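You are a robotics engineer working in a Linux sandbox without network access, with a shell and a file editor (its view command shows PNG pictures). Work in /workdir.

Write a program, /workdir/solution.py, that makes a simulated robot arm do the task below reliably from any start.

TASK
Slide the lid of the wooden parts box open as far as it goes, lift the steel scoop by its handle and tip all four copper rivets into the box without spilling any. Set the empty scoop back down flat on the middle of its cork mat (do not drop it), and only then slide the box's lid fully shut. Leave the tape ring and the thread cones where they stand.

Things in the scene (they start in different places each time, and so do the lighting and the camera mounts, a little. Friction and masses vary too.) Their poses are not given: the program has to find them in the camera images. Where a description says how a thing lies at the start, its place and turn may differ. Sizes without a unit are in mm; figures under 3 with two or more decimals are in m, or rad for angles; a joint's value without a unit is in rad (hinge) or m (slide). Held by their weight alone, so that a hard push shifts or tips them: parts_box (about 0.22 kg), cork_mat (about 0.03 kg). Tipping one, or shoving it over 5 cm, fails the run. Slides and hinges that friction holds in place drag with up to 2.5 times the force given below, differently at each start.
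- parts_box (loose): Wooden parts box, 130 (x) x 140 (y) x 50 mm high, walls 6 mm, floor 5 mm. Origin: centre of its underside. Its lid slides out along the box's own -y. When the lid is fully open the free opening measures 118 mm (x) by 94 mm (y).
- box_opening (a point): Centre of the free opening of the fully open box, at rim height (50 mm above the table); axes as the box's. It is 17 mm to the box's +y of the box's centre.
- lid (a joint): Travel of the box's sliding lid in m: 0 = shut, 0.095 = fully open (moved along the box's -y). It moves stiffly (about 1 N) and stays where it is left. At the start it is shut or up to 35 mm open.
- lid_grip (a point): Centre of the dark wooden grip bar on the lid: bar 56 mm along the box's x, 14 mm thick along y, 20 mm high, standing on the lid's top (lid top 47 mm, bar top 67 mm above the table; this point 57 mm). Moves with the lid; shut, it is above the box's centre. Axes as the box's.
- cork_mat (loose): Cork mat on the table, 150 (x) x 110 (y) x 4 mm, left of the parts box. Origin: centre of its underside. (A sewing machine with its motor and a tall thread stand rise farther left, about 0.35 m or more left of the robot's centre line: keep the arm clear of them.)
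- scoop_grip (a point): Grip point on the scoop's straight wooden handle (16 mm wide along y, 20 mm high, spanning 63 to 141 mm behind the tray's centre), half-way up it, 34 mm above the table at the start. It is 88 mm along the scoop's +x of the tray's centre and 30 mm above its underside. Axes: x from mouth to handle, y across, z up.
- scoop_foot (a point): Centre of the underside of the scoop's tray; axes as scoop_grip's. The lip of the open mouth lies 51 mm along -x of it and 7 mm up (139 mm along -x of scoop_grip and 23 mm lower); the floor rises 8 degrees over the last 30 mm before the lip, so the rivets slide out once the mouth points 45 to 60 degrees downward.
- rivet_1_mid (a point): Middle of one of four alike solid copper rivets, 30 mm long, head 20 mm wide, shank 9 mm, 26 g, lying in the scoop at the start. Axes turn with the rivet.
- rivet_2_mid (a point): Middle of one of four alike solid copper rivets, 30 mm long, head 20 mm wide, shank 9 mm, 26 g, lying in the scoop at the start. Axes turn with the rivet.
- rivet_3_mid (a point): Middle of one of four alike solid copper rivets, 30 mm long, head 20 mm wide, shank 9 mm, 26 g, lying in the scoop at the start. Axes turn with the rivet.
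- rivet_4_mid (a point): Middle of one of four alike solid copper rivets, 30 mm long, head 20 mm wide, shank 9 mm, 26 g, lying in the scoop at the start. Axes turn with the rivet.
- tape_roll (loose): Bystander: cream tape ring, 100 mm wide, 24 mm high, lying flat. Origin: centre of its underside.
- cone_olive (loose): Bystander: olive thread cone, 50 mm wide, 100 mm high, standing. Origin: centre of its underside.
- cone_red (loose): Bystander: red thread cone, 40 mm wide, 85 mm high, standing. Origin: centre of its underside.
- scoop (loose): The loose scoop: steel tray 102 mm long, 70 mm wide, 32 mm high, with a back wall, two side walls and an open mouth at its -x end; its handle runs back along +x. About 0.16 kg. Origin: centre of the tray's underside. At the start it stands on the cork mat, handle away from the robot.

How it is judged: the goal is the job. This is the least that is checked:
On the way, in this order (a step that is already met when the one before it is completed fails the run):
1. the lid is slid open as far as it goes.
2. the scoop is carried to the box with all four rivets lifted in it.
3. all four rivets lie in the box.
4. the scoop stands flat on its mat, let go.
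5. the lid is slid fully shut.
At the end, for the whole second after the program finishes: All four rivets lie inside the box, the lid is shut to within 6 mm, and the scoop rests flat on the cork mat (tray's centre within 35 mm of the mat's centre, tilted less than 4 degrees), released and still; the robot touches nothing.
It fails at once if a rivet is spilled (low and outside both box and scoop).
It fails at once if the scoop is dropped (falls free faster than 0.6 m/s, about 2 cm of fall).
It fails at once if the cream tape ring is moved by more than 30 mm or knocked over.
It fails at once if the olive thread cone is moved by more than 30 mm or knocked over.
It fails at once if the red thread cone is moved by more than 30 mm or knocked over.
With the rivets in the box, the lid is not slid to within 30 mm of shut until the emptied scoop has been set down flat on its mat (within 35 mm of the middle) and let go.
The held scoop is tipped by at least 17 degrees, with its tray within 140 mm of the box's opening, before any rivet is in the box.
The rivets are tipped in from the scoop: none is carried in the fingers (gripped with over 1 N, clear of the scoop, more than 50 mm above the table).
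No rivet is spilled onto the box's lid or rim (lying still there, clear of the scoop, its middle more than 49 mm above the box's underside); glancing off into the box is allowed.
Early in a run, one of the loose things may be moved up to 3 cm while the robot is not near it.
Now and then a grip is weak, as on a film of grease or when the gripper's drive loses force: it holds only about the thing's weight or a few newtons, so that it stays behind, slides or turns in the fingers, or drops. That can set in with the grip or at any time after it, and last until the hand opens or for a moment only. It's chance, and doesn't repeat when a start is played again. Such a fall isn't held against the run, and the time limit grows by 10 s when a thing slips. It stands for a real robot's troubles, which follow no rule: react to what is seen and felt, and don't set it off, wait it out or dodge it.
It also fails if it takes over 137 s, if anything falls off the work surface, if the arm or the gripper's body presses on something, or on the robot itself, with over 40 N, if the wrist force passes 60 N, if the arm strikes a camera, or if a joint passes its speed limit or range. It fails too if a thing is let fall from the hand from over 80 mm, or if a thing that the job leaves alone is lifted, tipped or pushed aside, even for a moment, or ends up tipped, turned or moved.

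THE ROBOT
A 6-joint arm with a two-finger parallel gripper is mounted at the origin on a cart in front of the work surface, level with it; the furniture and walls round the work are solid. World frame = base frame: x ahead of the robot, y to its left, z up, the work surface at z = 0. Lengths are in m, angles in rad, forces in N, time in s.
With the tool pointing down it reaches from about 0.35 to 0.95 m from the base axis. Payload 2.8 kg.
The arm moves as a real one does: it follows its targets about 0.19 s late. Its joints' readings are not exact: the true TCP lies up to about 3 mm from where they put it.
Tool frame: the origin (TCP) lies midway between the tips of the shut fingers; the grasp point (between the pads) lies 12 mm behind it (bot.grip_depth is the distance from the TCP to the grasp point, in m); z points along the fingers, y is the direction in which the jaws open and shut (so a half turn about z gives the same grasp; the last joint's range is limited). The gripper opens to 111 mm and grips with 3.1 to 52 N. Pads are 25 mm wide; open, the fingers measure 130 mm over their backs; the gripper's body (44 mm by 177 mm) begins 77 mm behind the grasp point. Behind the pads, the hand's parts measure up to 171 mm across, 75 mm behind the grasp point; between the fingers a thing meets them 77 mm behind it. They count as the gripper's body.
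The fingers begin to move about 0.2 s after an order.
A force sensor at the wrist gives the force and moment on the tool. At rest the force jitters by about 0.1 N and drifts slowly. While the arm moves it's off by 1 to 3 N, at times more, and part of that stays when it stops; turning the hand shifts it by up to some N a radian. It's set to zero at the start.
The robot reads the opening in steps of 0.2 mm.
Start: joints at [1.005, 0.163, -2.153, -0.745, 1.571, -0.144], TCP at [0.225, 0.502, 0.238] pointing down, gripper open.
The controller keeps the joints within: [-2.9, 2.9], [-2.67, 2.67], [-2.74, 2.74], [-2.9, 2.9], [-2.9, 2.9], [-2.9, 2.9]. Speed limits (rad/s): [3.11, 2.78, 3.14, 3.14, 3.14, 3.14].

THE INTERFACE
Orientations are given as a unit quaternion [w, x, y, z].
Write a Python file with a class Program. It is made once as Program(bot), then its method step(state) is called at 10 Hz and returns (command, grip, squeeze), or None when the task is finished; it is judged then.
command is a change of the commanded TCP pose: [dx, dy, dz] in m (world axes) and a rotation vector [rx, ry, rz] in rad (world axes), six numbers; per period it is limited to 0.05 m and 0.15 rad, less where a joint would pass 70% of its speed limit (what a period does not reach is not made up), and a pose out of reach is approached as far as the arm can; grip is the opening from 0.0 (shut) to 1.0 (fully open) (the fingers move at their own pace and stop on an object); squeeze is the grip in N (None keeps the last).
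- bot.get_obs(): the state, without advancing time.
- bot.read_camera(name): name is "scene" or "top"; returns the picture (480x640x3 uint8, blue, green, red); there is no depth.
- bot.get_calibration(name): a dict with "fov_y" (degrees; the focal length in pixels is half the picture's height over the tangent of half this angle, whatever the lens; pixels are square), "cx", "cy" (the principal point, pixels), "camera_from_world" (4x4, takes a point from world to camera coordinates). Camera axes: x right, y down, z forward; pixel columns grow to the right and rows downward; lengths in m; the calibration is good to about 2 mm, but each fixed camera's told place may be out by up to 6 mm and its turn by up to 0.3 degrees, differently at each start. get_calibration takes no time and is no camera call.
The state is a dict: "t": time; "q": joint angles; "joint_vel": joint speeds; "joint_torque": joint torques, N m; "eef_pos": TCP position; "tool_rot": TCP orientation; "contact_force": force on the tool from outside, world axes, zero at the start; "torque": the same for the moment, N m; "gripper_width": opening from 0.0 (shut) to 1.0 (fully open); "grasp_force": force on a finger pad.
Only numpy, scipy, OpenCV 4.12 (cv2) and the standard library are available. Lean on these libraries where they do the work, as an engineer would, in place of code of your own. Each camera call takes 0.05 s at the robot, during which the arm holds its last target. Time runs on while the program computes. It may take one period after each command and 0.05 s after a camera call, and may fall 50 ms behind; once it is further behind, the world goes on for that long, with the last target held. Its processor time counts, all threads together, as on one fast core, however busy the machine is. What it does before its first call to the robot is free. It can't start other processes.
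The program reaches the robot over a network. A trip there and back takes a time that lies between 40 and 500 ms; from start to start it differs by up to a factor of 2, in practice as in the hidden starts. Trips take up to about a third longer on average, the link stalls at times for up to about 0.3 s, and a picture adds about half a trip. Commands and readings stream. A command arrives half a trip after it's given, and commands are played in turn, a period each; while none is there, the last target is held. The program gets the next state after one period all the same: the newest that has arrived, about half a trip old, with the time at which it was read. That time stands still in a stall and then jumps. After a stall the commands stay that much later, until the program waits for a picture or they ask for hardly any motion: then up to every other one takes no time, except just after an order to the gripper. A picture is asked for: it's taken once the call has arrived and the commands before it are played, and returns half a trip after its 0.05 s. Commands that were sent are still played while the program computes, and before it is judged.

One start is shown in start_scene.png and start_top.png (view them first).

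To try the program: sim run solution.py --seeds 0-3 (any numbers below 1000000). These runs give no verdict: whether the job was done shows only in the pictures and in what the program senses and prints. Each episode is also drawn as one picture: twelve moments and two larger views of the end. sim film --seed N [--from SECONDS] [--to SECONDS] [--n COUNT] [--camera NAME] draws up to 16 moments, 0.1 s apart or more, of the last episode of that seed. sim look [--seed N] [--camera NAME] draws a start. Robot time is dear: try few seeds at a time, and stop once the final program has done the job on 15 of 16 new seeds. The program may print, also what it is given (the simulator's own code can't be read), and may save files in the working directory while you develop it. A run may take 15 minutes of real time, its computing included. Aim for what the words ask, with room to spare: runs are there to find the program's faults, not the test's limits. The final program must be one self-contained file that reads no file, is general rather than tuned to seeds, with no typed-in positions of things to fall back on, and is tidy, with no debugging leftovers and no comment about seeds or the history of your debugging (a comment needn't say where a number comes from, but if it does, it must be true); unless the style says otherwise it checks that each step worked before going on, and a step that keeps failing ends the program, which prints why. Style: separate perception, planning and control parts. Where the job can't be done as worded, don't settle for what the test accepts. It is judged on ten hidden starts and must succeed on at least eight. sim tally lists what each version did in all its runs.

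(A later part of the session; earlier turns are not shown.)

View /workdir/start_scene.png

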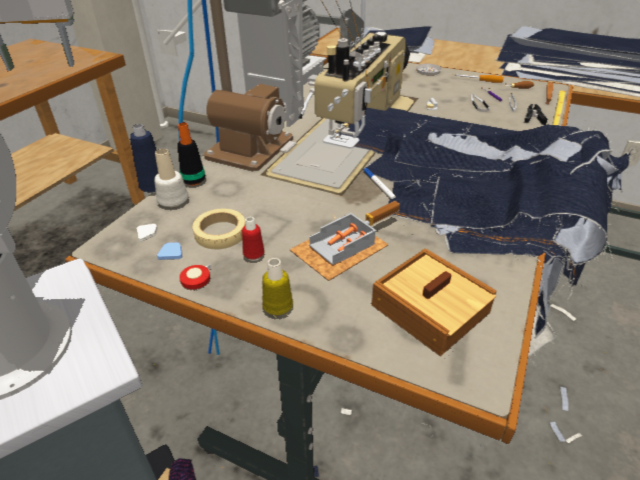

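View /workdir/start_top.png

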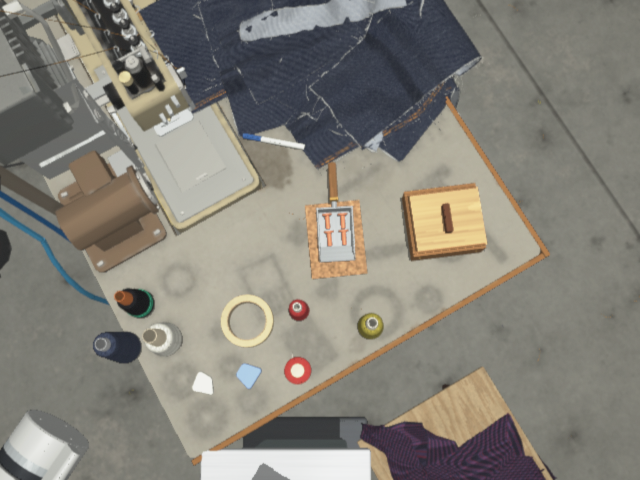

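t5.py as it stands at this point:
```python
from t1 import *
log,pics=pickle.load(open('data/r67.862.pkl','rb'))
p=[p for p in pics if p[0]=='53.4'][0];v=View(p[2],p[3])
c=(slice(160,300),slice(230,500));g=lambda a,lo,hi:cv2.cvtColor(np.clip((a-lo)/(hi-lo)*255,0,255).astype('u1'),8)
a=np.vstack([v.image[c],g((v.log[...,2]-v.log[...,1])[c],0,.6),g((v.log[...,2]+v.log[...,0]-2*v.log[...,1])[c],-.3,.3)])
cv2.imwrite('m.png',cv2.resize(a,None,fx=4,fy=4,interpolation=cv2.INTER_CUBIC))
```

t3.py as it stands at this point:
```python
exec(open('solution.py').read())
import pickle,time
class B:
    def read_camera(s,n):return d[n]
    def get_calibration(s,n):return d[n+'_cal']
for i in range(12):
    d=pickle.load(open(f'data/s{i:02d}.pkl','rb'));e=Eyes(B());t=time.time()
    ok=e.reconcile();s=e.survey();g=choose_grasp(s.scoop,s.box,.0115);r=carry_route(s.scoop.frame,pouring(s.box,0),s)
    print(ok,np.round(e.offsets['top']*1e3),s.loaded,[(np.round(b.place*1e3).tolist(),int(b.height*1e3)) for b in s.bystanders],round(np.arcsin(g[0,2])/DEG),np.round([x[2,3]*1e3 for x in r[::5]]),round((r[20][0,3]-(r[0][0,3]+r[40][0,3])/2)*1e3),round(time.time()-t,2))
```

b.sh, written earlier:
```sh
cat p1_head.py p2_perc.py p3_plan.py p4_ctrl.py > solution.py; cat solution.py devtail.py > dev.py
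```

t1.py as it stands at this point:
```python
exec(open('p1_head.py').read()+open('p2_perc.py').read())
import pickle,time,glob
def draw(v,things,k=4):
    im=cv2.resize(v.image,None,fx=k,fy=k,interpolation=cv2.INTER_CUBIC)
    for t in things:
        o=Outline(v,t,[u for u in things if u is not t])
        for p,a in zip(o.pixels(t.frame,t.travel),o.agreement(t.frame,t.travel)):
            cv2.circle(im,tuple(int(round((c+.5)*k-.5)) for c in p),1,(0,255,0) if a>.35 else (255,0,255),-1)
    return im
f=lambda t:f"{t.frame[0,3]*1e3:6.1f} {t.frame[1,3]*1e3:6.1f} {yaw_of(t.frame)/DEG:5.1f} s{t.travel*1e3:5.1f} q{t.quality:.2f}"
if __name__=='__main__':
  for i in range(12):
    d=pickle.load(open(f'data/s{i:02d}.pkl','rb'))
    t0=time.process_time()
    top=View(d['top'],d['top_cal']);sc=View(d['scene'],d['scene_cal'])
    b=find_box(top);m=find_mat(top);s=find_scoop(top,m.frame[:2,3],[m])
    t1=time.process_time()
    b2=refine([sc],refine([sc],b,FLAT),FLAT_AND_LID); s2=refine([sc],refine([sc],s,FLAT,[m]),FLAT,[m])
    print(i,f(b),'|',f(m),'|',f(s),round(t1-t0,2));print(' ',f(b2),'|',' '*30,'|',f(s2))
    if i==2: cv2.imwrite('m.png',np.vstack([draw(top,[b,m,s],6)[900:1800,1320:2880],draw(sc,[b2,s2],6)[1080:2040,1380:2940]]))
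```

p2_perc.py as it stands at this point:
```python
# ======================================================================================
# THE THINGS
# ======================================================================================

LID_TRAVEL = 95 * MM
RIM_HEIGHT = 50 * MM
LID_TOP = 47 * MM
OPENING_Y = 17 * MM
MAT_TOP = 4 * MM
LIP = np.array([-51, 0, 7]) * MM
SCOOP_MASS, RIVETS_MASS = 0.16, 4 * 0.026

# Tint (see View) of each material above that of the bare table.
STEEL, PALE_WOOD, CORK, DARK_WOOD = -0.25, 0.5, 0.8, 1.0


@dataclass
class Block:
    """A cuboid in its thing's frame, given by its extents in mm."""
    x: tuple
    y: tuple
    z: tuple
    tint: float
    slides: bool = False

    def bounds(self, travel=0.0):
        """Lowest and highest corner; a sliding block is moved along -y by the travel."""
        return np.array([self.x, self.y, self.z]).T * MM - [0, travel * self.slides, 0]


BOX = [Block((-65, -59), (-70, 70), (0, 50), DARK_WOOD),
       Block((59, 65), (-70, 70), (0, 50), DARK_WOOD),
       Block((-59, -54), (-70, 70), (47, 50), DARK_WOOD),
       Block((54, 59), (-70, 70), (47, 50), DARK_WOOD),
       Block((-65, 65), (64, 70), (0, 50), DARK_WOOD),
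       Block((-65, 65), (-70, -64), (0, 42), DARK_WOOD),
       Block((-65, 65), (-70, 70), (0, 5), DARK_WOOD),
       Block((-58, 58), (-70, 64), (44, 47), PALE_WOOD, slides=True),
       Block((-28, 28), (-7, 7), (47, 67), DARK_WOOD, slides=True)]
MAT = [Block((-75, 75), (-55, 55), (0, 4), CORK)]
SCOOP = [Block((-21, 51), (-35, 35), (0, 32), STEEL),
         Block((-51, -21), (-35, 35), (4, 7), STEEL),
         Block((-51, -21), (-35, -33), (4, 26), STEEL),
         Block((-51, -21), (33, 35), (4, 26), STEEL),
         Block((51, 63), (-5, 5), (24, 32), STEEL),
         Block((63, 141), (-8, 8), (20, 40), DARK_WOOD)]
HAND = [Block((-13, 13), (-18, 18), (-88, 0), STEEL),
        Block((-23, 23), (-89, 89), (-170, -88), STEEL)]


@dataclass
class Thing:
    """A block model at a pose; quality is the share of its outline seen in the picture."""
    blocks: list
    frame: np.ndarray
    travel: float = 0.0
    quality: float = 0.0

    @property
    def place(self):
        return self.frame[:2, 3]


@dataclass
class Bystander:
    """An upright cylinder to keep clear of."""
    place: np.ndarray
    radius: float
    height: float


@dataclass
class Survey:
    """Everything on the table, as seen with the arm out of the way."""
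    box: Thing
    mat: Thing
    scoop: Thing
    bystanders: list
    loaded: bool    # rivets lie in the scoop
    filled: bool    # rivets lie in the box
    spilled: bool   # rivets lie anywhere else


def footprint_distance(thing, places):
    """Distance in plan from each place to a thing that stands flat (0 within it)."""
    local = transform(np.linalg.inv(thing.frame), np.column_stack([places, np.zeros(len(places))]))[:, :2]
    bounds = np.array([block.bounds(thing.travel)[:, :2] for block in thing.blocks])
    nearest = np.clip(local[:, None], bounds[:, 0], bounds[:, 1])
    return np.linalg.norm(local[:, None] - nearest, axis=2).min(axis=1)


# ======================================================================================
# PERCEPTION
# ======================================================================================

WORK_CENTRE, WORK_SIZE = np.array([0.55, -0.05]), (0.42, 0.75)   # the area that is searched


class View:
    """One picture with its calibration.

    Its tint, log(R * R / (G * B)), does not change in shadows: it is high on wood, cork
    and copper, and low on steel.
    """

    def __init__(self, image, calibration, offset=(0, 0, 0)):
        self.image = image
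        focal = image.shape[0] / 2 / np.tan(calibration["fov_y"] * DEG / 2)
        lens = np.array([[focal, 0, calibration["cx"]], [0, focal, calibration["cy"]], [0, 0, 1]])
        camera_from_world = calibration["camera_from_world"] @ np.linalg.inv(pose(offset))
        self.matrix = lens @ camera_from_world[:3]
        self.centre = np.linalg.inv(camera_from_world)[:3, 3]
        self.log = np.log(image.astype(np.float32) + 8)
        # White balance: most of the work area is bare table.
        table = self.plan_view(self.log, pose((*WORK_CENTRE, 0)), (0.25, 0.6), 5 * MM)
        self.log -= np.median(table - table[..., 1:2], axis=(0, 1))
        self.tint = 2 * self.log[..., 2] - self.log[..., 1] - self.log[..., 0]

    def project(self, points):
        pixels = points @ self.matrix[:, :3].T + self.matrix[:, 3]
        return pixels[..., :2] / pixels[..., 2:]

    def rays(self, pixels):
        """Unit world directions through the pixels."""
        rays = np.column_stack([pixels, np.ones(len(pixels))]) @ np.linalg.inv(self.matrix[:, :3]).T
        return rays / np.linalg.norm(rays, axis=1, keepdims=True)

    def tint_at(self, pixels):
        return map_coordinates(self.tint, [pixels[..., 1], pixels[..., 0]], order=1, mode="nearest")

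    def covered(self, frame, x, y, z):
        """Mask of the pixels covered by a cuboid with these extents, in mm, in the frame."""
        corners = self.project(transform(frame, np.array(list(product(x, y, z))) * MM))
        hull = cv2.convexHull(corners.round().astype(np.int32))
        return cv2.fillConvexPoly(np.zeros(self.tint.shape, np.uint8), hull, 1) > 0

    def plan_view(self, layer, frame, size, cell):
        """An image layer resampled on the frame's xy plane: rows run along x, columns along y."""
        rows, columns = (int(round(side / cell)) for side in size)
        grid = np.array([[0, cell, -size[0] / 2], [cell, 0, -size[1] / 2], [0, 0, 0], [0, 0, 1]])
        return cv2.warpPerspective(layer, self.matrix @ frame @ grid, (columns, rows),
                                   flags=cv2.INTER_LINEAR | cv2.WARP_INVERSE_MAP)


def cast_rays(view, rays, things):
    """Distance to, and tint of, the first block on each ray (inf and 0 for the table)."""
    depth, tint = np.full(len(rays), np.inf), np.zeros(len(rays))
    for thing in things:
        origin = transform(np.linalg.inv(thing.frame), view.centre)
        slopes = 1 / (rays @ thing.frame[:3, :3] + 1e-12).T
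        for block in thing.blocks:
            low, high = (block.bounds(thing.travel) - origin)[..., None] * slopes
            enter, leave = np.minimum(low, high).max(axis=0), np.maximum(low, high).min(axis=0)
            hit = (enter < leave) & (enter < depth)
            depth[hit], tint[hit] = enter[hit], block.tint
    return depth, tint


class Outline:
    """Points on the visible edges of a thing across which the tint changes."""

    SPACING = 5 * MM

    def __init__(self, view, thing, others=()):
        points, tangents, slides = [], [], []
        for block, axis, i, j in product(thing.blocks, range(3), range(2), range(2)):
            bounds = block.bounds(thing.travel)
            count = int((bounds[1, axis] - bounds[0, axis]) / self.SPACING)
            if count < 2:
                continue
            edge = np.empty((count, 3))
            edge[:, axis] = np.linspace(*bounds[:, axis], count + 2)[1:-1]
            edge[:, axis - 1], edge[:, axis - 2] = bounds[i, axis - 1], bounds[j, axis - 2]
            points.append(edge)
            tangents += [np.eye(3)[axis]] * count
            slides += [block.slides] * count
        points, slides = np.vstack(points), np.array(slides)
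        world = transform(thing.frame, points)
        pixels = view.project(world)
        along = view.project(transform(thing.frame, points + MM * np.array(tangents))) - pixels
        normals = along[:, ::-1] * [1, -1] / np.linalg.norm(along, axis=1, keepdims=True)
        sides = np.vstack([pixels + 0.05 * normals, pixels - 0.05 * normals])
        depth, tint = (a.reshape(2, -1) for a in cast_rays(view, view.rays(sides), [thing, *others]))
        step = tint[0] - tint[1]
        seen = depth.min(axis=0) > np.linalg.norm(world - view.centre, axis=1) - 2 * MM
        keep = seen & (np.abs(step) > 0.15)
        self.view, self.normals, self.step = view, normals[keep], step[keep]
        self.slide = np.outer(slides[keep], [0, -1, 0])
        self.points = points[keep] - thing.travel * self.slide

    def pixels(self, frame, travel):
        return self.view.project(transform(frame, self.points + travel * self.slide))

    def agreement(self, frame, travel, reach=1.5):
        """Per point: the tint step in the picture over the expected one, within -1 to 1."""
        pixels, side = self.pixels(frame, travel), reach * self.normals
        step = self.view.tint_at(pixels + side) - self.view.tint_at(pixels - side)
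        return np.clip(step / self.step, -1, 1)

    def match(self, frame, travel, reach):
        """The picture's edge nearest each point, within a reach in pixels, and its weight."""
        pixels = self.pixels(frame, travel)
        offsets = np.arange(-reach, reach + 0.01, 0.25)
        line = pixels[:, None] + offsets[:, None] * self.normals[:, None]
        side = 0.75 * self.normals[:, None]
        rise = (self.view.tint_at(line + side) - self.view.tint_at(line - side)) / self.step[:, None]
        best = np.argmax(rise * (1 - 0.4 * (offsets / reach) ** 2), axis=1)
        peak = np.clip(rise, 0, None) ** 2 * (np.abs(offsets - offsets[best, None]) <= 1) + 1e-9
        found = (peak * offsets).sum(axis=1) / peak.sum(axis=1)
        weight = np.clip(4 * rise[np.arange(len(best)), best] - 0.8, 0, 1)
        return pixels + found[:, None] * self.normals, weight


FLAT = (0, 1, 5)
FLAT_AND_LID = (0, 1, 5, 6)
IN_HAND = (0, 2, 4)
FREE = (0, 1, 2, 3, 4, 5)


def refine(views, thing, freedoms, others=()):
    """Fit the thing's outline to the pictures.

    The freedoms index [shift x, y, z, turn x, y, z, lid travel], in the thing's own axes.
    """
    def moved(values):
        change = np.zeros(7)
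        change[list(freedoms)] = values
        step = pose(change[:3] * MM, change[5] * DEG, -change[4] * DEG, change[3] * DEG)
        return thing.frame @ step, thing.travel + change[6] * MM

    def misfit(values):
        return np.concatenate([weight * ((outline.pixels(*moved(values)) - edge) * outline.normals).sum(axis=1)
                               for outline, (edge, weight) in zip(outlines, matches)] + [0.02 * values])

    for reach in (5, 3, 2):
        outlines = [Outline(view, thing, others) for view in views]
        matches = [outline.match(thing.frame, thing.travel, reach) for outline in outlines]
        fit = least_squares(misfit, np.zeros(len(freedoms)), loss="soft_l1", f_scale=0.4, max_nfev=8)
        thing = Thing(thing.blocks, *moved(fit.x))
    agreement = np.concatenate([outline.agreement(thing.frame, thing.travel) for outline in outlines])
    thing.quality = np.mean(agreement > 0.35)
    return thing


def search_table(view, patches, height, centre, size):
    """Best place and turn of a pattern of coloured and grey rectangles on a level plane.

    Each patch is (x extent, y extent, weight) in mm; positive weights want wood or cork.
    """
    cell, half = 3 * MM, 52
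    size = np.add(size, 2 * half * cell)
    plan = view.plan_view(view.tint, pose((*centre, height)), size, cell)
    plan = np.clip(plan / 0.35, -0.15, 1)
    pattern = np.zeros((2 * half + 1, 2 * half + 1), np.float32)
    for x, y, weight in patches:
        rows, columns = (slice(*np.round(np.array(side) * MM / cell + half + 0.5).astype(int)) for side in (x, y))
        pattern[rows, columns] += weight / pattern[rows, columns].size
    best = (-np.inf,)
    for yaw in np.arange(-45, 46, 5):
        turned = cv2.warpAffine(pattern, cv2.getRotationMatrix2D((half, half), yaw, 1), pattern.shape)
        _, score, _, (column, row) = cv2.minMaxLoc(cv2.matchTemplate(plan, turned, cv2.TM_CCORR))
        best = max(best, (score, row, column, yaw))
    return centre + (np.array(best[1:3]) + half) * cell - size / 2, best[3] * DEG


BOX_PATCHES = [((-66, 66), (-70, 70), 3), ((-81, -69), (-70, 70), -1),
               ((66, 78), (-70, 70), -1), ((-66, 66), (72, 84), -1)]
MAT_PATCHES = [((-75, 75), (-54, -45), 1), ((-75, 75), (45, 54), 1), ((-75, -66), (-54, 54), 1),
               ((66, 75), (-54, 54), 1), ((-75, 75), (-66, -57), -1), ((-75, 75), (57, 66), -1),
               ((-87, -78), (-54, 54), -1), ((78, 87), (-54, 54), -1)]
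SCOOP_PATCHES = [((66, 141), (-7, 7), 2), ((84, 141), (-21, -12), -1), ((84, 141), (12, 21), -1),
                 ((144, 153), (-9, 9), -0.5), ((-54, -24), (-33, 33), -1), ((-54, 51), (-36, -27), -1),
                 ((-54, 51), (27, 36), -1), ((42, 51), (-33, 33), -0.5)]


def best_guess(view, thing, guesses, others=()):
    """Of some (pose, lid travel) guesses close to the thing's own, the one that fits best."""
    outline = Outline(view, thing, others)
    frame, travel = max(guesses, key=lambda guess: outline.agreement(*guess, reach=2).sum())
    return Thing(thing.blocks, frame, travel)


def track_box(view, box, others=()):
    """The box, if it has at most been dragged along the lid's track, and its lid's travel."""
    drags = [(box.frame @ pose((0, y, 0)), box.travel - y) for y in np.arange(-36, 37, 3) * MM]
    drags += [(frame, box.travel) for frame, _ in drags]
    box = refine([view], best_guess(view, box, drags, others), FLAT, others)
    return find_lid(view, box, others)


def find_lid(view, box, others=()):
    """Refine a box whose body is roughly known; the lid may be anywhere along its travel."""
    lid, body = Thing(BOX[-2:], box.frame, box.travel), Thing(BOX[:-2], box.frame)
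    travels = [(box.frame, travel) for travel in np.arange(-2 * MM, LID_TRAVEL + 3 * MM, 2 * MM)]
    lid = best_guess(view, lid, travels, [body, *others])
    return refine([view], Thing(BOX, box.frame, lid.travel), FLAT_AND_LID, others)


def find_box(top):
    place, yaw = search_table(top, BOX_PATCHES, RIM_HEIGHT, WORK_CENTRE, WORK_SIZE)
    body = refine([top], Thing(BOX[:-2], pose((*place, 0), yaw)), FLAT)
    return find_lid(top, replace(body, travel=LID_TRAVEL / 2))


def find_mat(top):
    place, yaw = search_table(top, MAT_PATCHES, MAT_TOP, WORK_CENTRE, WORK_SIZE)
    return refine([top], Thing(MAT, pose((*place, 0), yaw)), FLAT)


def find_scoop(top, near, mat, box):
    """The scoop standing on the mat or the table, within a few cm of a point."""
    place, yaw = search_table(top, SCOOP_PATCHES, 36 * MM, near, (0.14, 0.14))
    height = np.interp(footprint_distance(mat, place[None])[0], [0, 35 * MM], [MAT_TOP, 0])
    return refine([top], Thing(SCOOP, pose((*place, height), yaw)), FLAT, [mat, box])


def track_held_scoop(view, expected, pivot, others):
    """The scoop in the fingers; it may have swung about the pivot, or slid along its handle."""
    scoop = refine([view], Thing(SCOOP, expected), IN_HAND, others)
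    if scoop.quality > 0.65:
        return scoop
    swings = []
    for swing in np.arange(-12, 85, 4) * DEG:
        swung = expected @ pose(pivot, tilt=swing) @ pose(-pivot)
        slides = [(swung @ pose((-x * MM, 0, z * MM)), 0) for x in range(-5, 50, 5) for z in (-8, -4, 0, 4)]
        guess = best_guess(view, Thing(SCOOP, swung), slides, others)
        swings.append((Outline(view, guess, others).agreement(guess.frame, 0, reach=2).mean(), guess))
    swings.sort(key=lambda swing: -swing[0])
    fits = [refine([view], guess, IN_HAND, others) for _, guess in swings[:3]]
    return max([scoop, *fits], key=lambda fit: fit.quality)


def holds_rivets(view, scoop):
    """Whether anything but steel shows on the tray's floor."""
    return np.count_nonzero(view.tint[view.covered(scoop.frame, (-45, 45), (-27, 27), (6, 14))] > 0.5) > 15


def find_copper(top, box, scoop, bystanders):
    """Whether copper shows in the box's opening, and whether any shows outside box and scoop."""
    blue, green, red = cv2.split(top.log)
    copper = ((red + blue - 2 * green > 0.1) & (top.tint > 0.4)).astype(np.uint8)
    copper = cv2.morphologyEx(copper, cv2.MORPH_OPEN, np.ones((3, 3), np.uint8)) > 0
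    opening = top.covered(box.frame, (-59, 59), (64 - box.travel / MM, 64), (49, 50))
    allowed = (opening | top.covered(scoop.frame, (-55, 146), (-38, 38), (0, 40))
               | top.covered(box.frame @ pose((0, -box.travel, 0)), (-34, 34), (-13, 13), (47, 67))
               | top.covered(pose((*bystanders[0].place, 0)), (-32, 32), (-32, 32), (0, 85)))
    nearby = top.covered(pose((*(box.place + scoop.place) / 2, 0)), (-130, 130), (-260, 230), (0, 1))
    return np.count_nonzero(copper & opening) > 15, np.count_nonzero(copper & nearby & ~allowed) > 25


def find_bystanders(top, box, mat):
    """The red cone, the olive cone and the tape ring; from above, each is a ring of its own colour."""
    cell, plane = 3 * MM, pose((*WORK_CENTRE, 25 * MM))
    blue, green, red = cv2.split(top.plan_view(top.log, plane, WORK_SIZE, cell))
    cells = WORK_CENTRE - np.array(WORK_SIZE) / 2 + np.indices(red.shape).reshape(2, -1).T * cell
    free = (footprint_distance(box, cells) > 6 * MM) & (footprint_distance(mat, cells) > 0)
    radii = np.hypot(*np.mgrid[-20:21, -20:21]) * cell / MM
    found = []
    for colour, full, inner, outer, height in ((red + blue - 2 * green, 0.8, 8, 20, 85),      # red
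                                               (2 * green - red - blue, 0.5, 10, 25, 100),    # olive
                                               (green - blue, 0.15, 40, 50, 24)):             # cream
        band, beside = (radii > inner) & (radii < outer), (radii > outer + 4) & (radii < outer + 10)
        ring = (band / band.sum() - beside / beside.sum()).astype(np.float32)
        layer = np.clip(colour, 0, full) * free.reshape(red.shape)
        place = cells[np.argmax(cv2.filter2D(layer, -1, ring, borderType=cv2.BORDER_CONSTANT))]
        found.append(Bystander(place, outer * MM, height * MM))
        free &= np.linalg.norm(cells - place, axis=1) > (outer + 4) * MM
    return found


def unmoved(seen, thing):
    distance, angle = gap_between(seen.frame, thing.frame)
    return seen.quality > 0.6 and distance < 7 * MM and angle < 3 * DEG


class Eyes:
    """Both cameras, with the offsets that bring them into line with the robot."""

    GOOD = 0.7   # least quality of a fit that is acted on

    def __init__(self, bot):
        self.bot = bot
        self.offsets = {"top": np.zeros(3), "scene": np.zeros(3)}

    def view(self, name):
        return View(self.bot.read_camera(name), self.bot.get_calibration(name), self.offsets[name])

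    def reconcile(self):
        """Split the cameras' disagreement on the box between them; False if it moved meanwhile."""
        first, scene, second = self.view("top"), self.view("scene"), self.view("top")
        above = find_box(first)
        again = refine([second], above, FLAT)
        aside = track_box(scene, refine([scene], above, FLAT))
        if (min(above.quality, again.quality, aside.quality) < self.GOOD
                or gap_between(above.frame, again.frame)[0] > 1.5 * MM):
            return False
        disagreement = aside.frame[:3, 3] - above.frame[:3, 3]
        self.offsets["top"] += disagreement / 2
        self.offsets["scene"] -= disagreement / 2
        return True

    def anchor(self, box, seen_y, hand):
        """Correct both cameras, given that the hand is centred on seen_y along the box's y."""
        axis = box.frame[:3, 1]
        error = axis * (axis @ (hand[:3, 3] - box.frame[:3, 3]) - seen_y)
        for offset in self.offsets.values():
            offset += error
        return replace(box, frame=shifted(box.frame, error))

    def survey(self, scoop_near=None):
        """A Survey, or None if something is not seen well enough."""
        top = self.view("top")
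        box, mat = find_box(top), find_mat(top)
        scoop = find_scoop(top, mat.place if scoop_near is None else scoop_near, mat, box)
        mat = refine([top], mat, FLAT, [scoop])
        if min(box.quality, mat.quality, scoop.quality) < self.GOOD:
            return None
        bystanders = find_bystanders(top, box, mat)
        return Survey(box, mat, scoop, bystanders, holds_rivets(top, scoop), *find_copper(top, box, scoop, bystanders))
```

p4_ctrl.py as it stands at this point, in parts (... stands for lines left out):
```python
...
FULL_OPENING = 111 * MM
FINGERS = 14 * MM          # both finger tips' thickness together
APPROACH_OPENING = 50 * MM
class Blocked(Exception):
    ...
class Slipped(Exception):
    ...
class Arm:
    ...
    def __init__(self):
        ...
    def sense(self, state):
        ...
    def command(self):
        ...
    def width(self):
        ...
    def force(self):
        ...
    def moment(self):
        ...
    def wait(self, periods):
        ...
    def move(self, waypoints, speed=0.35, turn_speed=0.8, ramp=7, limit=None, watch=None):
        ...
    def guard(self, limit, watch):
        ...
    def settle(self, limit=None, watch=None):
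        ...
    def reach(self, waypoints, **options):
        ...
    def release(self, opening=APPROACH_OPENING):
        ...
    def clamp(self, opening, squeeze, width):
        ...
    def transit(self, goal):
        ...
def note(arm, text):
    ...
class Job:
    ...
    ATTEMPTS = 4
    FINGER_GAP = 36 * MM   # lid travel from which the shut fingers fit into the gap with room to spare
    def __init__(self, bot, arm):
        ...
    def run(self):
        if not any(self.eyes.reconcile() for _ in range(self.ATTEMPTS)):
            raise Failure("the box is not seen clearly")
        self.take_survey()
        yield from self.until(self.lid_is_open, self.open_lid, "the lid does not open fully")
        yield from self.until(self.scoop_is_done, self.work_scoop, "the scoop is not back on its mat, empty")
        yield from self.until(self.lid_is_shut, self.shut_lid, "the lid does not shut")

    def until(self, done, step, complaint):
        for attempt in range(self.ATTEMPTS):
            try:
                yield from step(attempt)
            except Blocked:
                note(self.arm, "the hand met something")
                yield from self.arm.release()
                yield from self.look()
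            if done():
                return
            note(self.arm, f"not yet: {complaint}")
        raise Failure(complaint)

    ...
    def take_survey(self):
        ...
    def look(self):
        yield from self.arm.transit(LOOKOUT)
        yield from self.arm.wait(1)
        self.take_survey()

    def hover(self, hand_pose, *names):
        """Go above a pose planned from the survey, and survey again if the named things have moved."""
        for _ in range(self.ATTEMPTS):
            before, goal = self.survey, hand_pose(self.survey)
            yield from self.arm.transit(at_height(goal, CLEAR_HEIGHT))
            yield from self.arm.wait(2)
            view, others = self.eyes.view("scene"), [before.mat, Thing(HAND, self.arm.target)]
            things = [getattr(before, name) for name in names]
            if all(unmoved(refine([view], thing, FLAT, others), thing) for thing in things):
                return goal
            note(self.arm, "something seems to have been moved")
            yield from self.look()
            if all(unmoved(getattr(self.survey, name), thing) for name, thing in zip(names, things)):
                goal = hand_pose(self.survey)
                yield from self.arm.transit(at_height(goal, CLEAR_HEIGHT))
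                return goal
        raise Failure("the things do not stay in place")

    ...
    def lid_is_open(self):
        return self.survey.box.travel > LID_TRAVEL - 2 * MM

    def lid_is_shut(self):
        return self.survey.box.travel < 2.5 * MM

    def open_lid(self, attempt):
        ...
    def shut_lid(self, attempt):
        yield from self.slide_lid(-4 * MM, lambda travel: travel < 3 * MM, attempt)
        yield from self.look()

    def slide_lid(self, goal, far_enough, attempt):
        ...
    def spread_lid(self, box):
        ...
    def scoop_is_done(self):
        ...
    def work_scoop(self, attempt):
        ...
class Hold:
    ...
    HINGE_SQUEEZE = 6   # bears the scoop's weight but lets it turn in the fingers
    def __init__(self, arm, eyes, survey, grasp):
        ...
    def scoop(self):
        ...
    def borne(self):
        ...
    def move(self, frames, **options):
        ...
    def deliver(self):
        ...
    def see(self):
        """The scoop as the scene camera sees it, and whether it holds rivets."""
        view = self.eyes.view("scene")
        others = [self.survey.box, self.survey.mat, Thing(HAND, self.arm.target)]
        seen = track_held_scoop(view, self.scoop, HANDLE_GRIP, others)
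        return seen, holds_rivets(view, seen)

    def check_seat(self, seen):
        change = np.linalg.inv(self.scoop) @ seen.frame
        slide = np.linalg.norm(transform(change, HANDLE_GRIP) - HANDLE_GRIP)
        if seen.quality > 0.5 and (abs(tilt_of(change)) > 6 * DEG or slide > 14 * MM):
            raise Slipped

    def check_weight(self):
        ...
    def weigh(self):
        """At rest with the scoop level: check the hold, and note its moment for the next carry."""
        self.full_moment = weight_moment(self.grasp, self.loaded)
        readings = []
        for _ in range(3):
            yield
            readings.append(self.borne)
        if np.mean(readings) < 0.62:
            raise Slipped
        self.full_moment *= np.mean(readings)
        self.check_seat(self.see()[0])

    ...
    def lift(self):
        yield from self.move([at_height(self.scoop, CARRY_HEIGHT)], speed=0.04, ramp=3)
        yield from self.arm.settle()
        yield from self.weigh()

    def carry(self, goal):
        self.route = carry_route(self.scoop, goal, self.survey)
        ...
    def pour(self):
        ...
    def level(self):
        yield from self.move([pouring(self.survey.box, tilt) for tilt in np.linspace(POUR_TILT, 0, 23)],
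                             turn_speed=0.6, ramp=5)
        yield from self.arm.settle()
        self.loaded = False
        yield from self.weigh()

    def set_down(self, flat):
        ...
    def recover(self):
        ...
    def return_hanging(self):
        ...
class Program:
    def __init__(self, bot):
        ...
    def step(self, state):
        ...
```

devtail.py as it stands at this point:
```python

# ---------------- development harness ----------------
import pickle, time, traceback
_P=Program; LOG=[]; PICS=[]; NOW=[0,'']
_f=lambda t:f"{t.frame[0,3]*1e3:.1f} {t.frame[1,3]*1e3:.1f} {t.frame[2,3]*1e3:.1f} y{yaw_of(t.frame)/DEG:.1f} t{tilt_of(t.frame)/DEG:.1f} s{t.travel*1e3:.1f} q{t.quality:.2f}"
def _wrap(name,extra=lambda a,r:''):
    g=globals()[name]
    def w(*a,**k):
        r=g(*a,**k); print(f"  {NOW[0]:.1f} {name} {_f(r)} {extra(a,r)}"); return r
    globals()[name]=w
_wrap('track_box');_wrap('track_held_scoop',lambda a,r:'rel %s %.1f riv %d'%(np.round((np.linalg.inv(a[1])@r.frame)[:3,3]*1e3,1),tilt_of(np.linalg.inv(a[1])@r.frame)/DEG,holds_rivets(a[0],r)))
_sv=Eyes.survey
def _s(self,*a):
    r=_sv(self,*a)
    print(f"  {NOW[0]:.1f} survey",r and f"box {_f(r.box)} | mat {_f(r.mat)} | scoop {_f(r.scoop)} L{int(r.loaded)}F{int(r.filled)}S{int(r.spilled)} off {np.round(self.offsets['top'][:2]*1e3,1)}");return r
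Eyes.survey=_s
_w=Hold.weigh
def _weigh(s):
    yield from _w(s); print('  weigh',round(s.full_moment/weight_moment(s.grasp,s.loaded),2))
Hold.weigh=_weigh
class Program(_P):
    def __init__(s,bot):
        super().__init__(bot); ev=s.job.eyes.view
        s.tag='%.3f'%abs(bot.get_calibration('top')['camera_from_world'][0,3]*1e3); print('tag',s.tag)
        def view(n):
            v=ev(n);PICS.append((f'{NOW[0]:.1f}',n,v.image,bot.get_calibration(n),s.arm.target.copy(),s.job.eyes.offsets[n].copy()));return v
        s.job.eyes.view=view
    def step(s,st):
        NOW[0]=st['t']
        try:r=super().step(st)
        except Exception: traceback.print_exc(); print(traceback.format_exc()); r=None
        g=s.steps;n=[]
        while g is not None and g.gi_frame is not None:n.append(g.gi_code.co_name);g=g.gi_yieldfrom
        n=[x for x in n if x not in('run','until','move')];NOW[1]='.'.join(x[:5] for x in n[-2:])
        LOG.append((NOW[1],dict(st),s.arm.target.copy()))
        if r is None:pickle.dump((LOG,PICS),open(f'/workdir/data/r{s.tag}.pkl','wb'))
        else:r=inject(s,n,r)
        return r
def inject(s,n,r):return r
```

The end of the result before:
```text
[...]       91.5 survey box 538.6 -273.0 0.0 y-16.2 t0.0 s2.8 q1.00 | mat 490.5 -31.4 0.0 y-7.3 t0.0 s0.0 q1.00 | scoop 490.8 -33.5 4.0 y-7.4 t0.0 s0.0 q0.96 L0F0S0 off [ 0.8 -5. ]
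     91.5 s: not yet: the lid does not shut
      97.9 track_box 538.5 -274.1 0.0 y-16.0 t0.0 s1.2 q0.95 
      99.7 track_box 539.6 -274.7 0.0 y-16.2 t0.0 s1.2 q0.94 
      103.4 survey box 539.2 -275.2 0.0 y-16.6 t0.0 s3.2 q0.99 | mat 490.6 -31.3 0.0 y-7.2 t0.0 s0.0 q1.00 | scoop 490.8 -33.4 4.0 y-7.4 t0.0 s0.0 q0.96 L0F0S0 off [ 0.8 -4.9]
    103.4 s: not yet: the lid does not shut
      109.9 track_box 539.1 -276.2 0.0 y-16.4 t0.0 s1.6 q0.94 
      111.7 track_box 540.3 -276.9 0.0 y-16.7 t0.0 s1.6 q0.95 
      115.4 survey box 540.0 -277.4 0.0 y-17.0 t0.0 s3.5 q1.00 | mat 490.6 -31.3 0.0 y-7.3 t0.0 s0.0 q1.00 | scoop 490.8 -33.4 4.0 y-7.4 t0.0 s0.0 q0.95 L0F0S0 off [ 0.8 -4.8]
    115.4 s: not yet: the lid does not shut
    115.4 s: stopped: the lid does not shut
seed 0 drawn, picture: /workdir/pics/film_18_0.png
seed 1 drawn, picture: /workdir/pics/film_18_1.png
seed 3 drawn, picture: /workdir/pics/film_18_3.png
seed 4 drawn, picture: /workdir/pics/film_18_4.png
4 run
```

```bash
cd /workdir; cat > t5.py <<'E'
exec(open('solution.py').read())
import pickle
def draw(v,things,others=(),k=6):
    im=cv2.resize(v.image,None,fx=k,fy=k,interpolation=cv2.INTER_CUBIC)
    for t in things:
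        o=Outline(v,t,others)
        for p,a in zip(o.pixels(t.frame,t.travel),o.agreement(t.frame,t.travel)):
            cv2.circle(im,tuple(int(round((c+.5)*k-.5)) for c in p),2,(0,255,0) if a>.35 else (255,0,255),-1)
    c=(v.project(things[0].frame[:3,3]+[0,0,.02])*k).astype(int)
    ti=cv2.resize(cv2.cvtColor(np.clip(v.tint*150+80,0,255).astype('u1'),8),None,fx=k,fy=k,interpolation=cv2.INTER_CUBIC)
    return np.hstack([x[c[1]-350:c[1]+300,c[0]-380:c[0]+380] for x in(im,ti)])
def get(tag,t):
    log,pics=pickle.load(open(f'data/r{tag}.pkl','rb'));p=[p for p in pics if p[0]==t][-1];return View(p[2],p[3],p[5]),p[4]
if __name__=='__main__':
    v,_=get('76.062','79.6');a=draw(v,[find_box(v)])
    v,_=get('77.076','31.7');box=find_box(v)
    v,h=get('77.076','48.8');S=pouring(box,POUR_TILT);b=draw(v,[Thing(SCOOP,S)],[box,Thing(HAND,h)])
    cv2.imwrite('m.png',np.vstack([a,b]))
E
python3 t5.py
```

View /workdir/m.png

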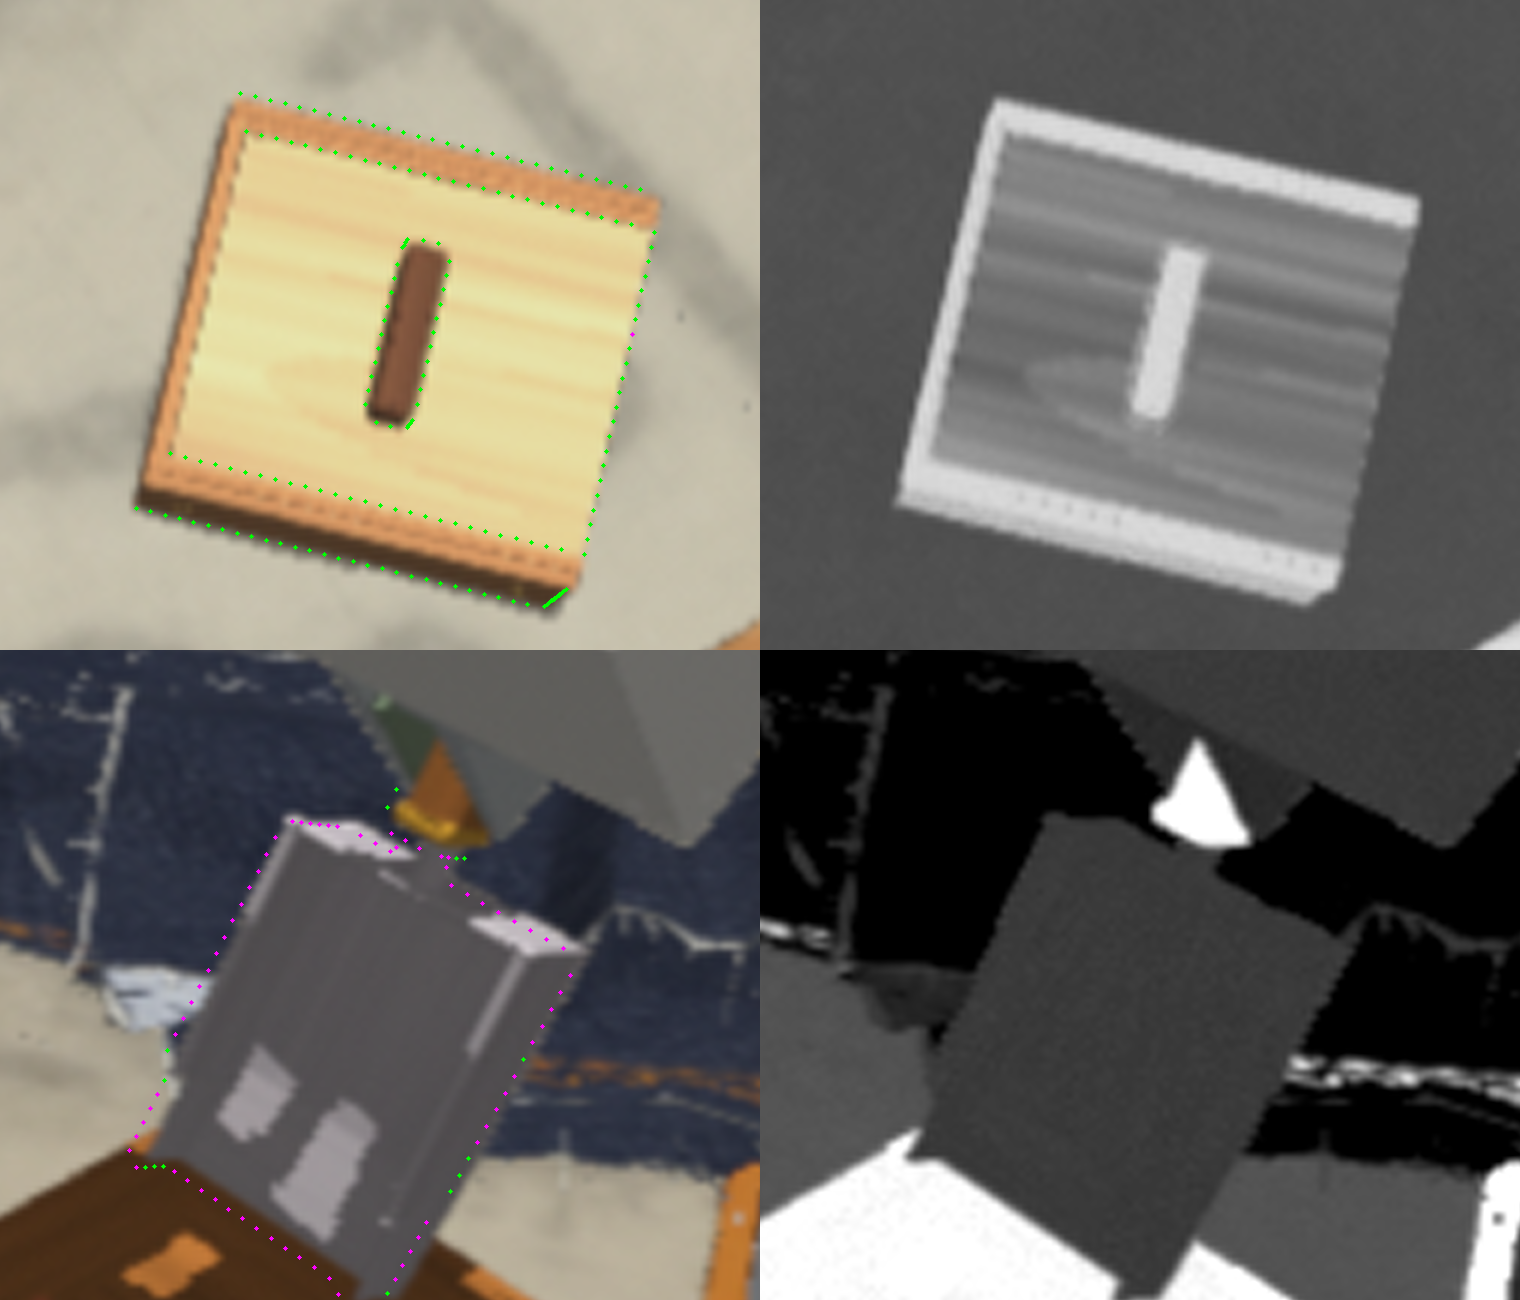

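```bash
cd /workdir; python3 - <<'E'
s=open('p2_perc.py').read()
s=s.replace("seen = depth.min(axis=0) >","seen = depth.max(axis=0) >")
s=s.replace('''        pixels, side = self.pixels(frame, travel), reach * self.normals
        step = self.view.tint_at(pixels + side) - self.view.tint_at(pixels - side)
        return np.clip(step / self.step, -1, 1)
''','''        return np.clip(self.rise(self.pixels(frame, travel), reach), -1, 1)
''')
s=s.replace('''    def agreement(self''','''    def rise(self, pixels, reach):
        """The picture's tint step across the pixels, as a share of the expected one."""
        side = reach * self.normals
        rise = (self.view.tint_at(pixels + side) - self.view.tint_at(pixels - side)) / self.step
        # Steel lies between the tints of the table and of the cloth, so its step has either sign.
        return np.where(np.abs(self.step) <= -STEEL, np.abs(rise), rise)

    def agreement(self''')
s=s.replace('''"""Per point: the tint step in the picture over the expected one, within -1 to 1."""''','''"""Per point, from -1 to 1: how well the picture shows its edge."""''')
s=s.replace('''        line = pixels[:, None] + offsets[:, None] * self.normals[:, None]
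        side = 0.75 * self.normals[:, None]
        rise = (self.view.tint_at(line + side) - self.view.tint_at(line - side)) / self.step[:, None]
''','''        rise = self.rise(pixels + offsets[:, None, None] * self.normals, 0.75).T
''')
open('p2_perc.py','w').write(s)
s=open('p4_ctrl.py').read()
s=s.replace('''        self.take_survey()
        yield from self.until(self.lid_is_open''','''        yield from self.look()
        yield from self.until(self.lid_is_open''')
s=s.replace("return self.survey.box.travel > LID_TRAVEL - 2 * MM","return self.survey.box.travel > LID_TRAVEL - 3 * MM")
s=s.replace("return self.survey.box.travel < 2.5 * MM","return self.survey.box.travel < 3 * MM")
s=s.replace("self.slide_lid(-4 * MM,","self.slide_lid(-3 * MM,")
open('p4_ctrl.py','w').write(s)
E
sh b.sh; cat > t6.py <<'E'
from t5 import *
f=lambda t:f"s{t.travel*1e3:.1f} q{t.quality:.2f}"
for tag,to,tp,tl,tc in(('72.549','28.3','44.4','48.6','76.3'),('78.839','32.3','49.6','54.4','85.2'),('77.076','31.7','48.8','53.3','84.3'),('76.062','29.3','46.1','50.3','79.6'),('67.862','25.7','41.5','45.2','83.9')):
    box=find_box(get(tag,to)[0]);print(f(box),f(find_box(get(tag,tc)[0])),end=' | ')
    for t,tilt in((tp,POUR_TILT),(tl,0)):
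        v,h=get(tag,t);S=pouring(box,tilt)
        for wrong in (0,-25):
            r=track_held_scoop(v,S@pose(HANDLE_GRIP,tilt=wrong*DEG)@pose(-HANDLE_GRIP),HANDLE_GRIP,[box,Thing(HAND,h)]);c=np.linalg.inv(S)@r.frame
            print(f"q{r.quality:.2f} t{tilt_of(c)/DEG:.1f}",np.round((transform(c,HANDLE_GRIP)-HANDLE_GRIP)*1e3)[[0,2]],end=' ')
    print()
E
python3 t6.py; python3 t3.py | cut -c1-30
```

```text
s94.1 q0.91 s-0.7 q0.95 | q0.89 t-0.6 [  1. -10.] q0.89 t-0.5 [  1. -10.] q0.89 t2.5 [1. 3.] q0.89 t2.5 [1. 3.] 
s93.3 q0.91 s-0.6 q0.93 | q0.92 t-0.3 [ 2. -8.] q0.92 t-0.3 [ 2. -8.] q0.89 t3.9 [2. 4.] q0.91 t4.2 [2. 4.] 
s94.1 q0.91 s-0.8 q0.99 | q0.93 t0.6 [ 2. -5.] q0.93 t0.6 [ 2. -5.] q0.89 t4.3 [0. 5.] q0.89 t4.3 [0. 5.] 
s93.5 q0.97 s-0.8 q0.99 | q0.96 t1.4 [6. 6.] q0.96 t1.4 [6. 6.] q0.94 t2.1 [-4.  6.] q0.94 t2.1 [-4.  6.] 
s95.4 q0.97 s0.5 q0.98 | q0.93 t0.5 [ 1. -3.] q0.94 t0.6 [ 1. -3.] q0.94 t2.6 [-2.  4.] q0.94 t2.6 [-2.  4.] 
True [-1.  1.  0.] True [([379
True [ 3. -4.  0.] True [([358
True [-4.  1.  0.] True [([367
True [2. 1. 0.] True [([379.0,
True [2. 1. 0.] True [([370.0,
True [-1.  4.  0.] True [([391
True [-3.  0.  0.] True [([391
True [3. 2. 0.] True [([400.0,
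True [2. 4. 0.] True [([397.0,
True [-4.  2.  0.] True [([385
True [ 1. -1.  0.] True [([388
True [2. 2. 0.] True [([508.0,
```

```bash
cd /workdir; python3 - <<'E'
s=open('p4_ctrl.py').read()
s=s.replace('''    def check_seat(self, seen):
''','''    def check_seat(self, seen, tolerance=8 * DEG):
''').replace("abs(tilt_of(change)) > 6 * DEG or slide > 14 * MM","abs(tilt_of(change)) > tolerance or slide > 18 * MM")
s=s.replace('''        self.full_moment *= np.mean(readings)
        self.check_seat(self.see()[0])
''','''        self.full_moment *= np.mean(readings)
''')
s=s.replace('''        yield from self.weigh()

    def carry''','''        yield from self.weigh()
        self.check_seat(self.see()[0], 5 * DEG)

    def carry''')
s=s.replace('''        yield from self.weigh()

    def set_down''','''        yield from self.weigh()
        self.check_seat(self.see()[0])

    def set_down''')
open('p4_ctrl.py','w').write(s)
E
sh b.sh; cat > mkinj.sh <<'E'
# name phase delay duration
cat dev.py > inj_$1.py; cat >> inj_$1.py <<X
I={'n':0,'done':False}
def inject(s,n,r):
    if I['done']:return r
    if I['n'] or '$2' in n:I['n']+=1
    if I['n']>$3:
        if I['n']==$3+1:print('INJECT',NOW)
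        if r[1]>0.2 or I['n']>$3+$4:I['done']=True;return r
        return r[0],r[1],3.1
    return r
X
E
sh mkinj.sh a lift 0 999; sh mkinj.sh b carry 6 999; sh mkinj.sh c pour 3 999; sh mkinj.sh d pour 24 4
(sim run inj_a.py --seeds 9; sim run inj_b.py --seeds 5;  sim run inj_c.py --seeds 10; sim run inj_d.py --seeds 30) | cut -c1-200 | grep -v track_box
```

```text
seed 9: ran (102.43 s, 1.81 s of it while the program computed)
  peaks (forces smoothed over 0.04 s; joint_speed as a share of its limit): {'wrist_N': 13.95, 'joint_speed': 0.37}
  printed:
    tag 72.396
      3.4 survey box 568.9 -174.4 0.0 y-10.6 t0.0 s18.4 q0.98 | mat 531.8 39.2 0.0 y-6.2 t0.0 s0.0 q0.99 | scoop 534.2 33.5 4.0 y-6.7 t0.0 s0.0 q0.98 L1F0S0 off [-3.9  1.9]
      23.1 survey box 567.5 -175.4 0.0 y-11.1 t0.0 s94.6 q0.98 | mat 530.8 33.7 0.0 y-6.2 t0.0 s0.0 q0.99 | scoop 533.2 27.9 4.0 y-6.7 t0.0 s0.0 q0.98 L1F0S0 off [-5.  -3.7]
      23.1 survey box 567.3 -176.5 0.0 y-11.1 t0.0 s94.6 q0.97 | mat 530.5 32.5 0.0 y-6.2 t0.0 s0.0 q0.99 | scoop 532.9 26.7 4.0 y-6.7 t0.0 s0.0 q0.98 L1F0S0 off [-5.2 -4.8]
    INJECT [30.3583, 'deliv.lift']
     32.1 s: the scoop has slipped
      36.5 survey box 567.3 -176.5 0.0 y-11.1 t0.0 s94.6 q0.98 | mat 530.6 32.5 0.0 y-6.2 t0.0 s0.0 q1.00 | scoop 533.5 26.7 4.0 y-6.4 t0.0 s0.0 q0.98 L1F0S0 off [-5.2 -4.8]
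     36.5 s: not yet: the scoop is not back on its mat, empty
      weigh 0.94
      44.4 track_held_scoop 533.1 26.7 19.1 y-6.4 t1.6 s0.0 q0.95 rel [-0.3  0.   1.1] 1.6 riv 1
     45.5 s: the scoop has slipped
      50.7 survey box 567.3 -176.5 0.0 y-11.1 t0.0 s94.6 q0.98 | mat 527.9 32.6 0.0 y-6.2 t0.0 s0.0 q0.99 | scoop 544.4 2.1 4.0 y-6.8 t0.0 s0.0 q0.98 L1F0S0 off [-5.2 -4.8]
     50.7 s: not yet: the scoop is not back on its mat, empty
      weigh 0.96
      59.0 track_held_scoop 544.6 2.1 19.1 y-6.8 t2.2 s0.0 q0.94 rel [0.3 0.  1.1] 2.2 riv 1
      66.6 track_held_scoop 619.9 -169.5 101.6 y-11.1 t66.9 s0.0 q0.95 rel [ 1.8  0.  -7. ] 0.9 riv 0
      weigh 0.83
      70.8 track_held_scoop 622.4 -170.0 64.0 y-11.1 t2.4 s0.0 q0.92 rel [ 1.9 -0.  -1. ] 2.4 riv 0
      79.5 survey box 567.2 -176.5 0.0 y-11.0 t0.0 s94.5 q0.98 | mat 527.9 32.7 0.0 y-6.2 t0.0 s0.0 q1.00 | scoop 528.5 32.9 4.0 y-6.2 t0.0 s0.0 q0.98 L0F1S0 off [-5.2 -4.8]
      100.1 survey box 571.7 -165.2 0.0 y-11.4 t0.0 s-0.2 q0.97 | mat 528.4 35.1 0.0 y-6.2 t0.0 s0.0 q1.00 | scoop 529.0 35.4 4.0 y-6.2 t0.0 s0.0 q0.98 L0F0S0 off [-4.7 -2.4]
    100.1 s: done
seed 9 drawn, picture: /workdir/pics/film_19_9.png
1 run
seed 5: ran (44.49 s, 1.11 s of it while the program computed)
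  peaks (forces smoothed over 0.04 s; joint_speed as a share of its limit): {'wrist_N': 13.92, 'joint_speed': 0.34}
  printed:
    tag 76.576
      3.3 survey box 591.3 -173.7 0.0 y-7.8 t0.0 s29.7 q0.95 | mat 527.2 41.4 0.0 y-10.6 t0.0 s0.0 q0.97 | scoop 519.2 51.9 4.0 y-13.8 t0.0 s0.0 q0.96 L1F0S0 off [1.7 0.9]
      6.1 s: something seems to have been moved
      8.6 survey box 565.3 -161.9 0.0 y-7.8 t0.0 s29.6 q0.96 | mat 527.2 41.4 0.0 y-10.6 t0.0 s0.0 q0.97 | scoop 519.2 51.9 4.0 y-13.8 t0.0 s0.0 q0.96 L1F0S0 off [1.7 0.9]
      26.6 survey box 564.9 -161.4 0.0 y-8.6 t0.0 s94.0 q0.96 | mat 527.0 39.8 0.0 y-10.6 t0.0 s0.0 q0.97 | scoop 519.0 50.3 4.0 y-13.8 t0.0 s0.0 q0.96 L1F0S0 off [ 1.5 -0.7]
      26.6 survey box 564.6 -162.7 0.0 y-8.6 t0.0 s94.0 q0.95 | mat 526.8 38.5 0.0 y-10.6 t0.0 s0.0 q0.97 | scoop 518.8 49.0 4.0 y-13.8 t0.0 s0.0 q0.96 L1F0S0 off [ 1.3 -2. ]
      weigh 1.16
      35.1 track_held_scoop 517.9 49.2 16.3 y-13.8 t2.0 s0.0 q0.91 rel [-0.9  0.  -1.7] 2.0 riv 1
    INJECT [36.2917, 'deliv.carry']
     36.8 s: the scoop has slipped
      42.3 survey box 564.6 -162.7 0.0 y-8.6 t0.0 s94.0 q0.96 | mat 526.8 38.2 0.0 y-10.6 t0.0 s0.0 q0.91 | scoop 548.3 -11.3 4.0 y-11.8 t0.0 s0.0 q0.98 L0F0S1 off [ 1.3 -2. ]
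     42.3 s: stopped: a rivet lies outside both box and scoop
seed 5 drawn, picture: /workdir/pics/film_20_5.png
1 run
seed 10: ran (88.74 s, 2.19 s of it while the program computed)
  peaks (forces smoothed over 0.04 s; joint_speed as a share of its limit): {'wrist_N': 15.09, 'joint_speed': 0.37}
  printed:
    tag 89.525
      3.6 survey box 554.3 -229.6 0.0 y-12.3 t0.0 s11.9 q0.95 | mat 515.5 17.6 0.0 y10.1 t0.0 s0.0 q1.00 | scoop 512.1 24.7 4.0 y7.9 t0.0 s0.0 q0.99 L1F0S0 off [2.5 1.7]
      6.6 s: something seems to have been moved
      9.3 survey box 561.0 -249.7 0.0 y-12.4 t0.0 s11.7 q0.96 | mat 515.5 17.6 0.0 y10.1 t0.0 s0.0 q1.00 | scoop 512.1 24.7 4.0 y7.9 t0.0 s0.0 q0.99 L1F0S0 off [2.5 1.7]
      31.3 survey box 560.4 -248.2 0.0 y-12.7 t0.0 s94.8 q0.95 | mat 514.3 12.1 0.0 y10.1 t0.0 s0.0 q1.00 | scoop 510.9 19.2 4.0 y7.9 t0.0 s0.0 q0.99 L1F0S0 off [ 1.3 -3.8]
      31.3 survey box 560.1 -249.6 0.0 y-12.7 t0.0 s94.8 q0.95 | mat 514.0 10.8 0.0 y10.1 t0.0 s0.0 q1.00 | scoop 510.6 17.9 4.0 y7.9 t0.0 s0.0 q0.99 L1F0S0 off [ 1.  -5.1]
      weigh 1.09
      40.4 track_held_scoop 509.6 17.7 20.0 y7.9 t1.7 s0.0 q0.92 rel [-1.  0.  2.] 1.7 riv 1
    INJECT [45.4833, 'deliv.pour']
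      49.5 track_held_scoop 638.5 -249.8 104.3 y-12.7 t82.0 s0.0 q0.85 rel [ 15.   -0.  -29.9] 16.0 riv 0
     49.5 s: the scoop has slipped
      56.2 track_held_scoop 581.4 22.7 119.5 y10.1 t58.6 s0.0 q0.84 rel [ 68.4  -0.  -60.5] 58.6 riv 0
      65.4 survey box 565.7 -250.5 0.0 y-13.1 t0.0 s94.8 q0.93 | mat 514.0 10.8 0.0 y10.1 t0.0 s0.0 q1.00 | scoop 514.0 10.2 4.0 y10.1 t0.0 s0.0 q0.99 L0F1S0 off [ 1.  -5.1]
      86.4 survey box 567.1 -245.1 0.0 y-13.6 t0.0 s0.2 q0.96 | mat 514.5 13.0 0.0 y10.1 t0.0 s0.0 q1.00 | scoop 514.5 12.4 4.0 y10.1 t0.0 s0.0 q0.99 L0F0S0 off [ 1.5 -2.9]
     86.4 s: done
seed 10 drawn, picture: /workdir/pics/film_21_10.png
1 run
seed 30: ran (84.86 s, 1.99 s of it while the program computed)
  peaks (forces smoothed over 0.04 s; joint_speed as a share of its limit): {'wrist_N': 16.66, 'joint_speed': 0.34}
  printed:
    tag 90.851
      3.4 survey box 596.1 -324.8 0.0 y-2.7 t0.0 s0.4 q0.96 | mat 574.2 -67.1 0.0 y-0.4 t0.0 s0.0 q0.99 | scoop 581.1 -68.9 4.0 y-2.8 t0.0 s0.0 q0.96 L1F0S0 off [4.3 2.6]
      6.6 s: something seems to have been moved
      9.5 survey box 613.0 -313.2 0.0 y-2.7 t0.0 s0.2 q0.95 | mat 574.2 -67.1 0.0 y-0.5 t0.0 s0.0 q0.99 | scoop 581.1 -68.9 4.0 y-2.8 t0.0 s0.0 q0.96 L1F0S0 off [4.3 2.6]
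      31.8 survey box 611.4 -310.8 0.0 y-2.8 t0.0 s93.1 q0.92 | mat 574.2 -67.4 0.0 y-0.5 t0.0 s0.0 q0.99 | scoop 581.1 -69.1 4.0 y-2.8 t0.0 s0.0 q0.96 L1F0S0 off [4.3 2.3]
      31.8 survey box 611.3 -312.3 0.0 y-2.8 t0.0 s93.0 q0.92 | mat 574.1 -68.8 0.0 y-0.5 t0.0 s0.0 q0.99 | scoop 581.1 -70.6 4.0 y-2.8 t0.0 s0.0 q0.96 L1F0S0 off [4.2 0.9]
      weigh 1.12
      40.8 track_held_scoop 583.7 -70.7 15.8 y-2.8 t1.6 s0.0 q0.98 rel [ 2.6  0.  -2.2] 1.6 riv 1
    INJECT [46.9417, 'deliv.pour']
      48.8 track_held_scoop 676.7 -298.4 103.5 y-2.8 t75.3 s0.0 q0.87 rel [  9.5   0.  -19.3] 9.3 riv 0
     48.8 s: the scoop has slipped
      54.1 track_held_scoop 583.5 -68.9 164.0 y-0.5 t11.9 s0.0 q0.57 rel [  9.4   0.  -16. ] 11.9 riv 0
      61.6 survey box 611.2 -312.2 0.0 y-2.7 t0.0 s93.0 q0.92 | mat 574.0 -68.9 0.0 y-0.5 t0.0 s0.0 q0.99 | scoop 572.0 -69.7 4.0 y-0.4 t0.0 s0.0 q0.98 L0F1S0 off [4.2 0.9]
      82.5 survey box 611.0 -305.2 0.0 y-2.9 t0.0 s-1.2 q0.96 | mat 574.1 -67.7 0.0 y-0.5 t0.0 s0.0 q0.99 | scoop 572.1 -68.5 4.0 y-0.4 t0.0 s0.0 q0.98 L0F0S0 off [4.3 2.1]
     82.5 s: done
seed 30 drawn, picture: /workdir/pics/film_22_30.png
1 run
```

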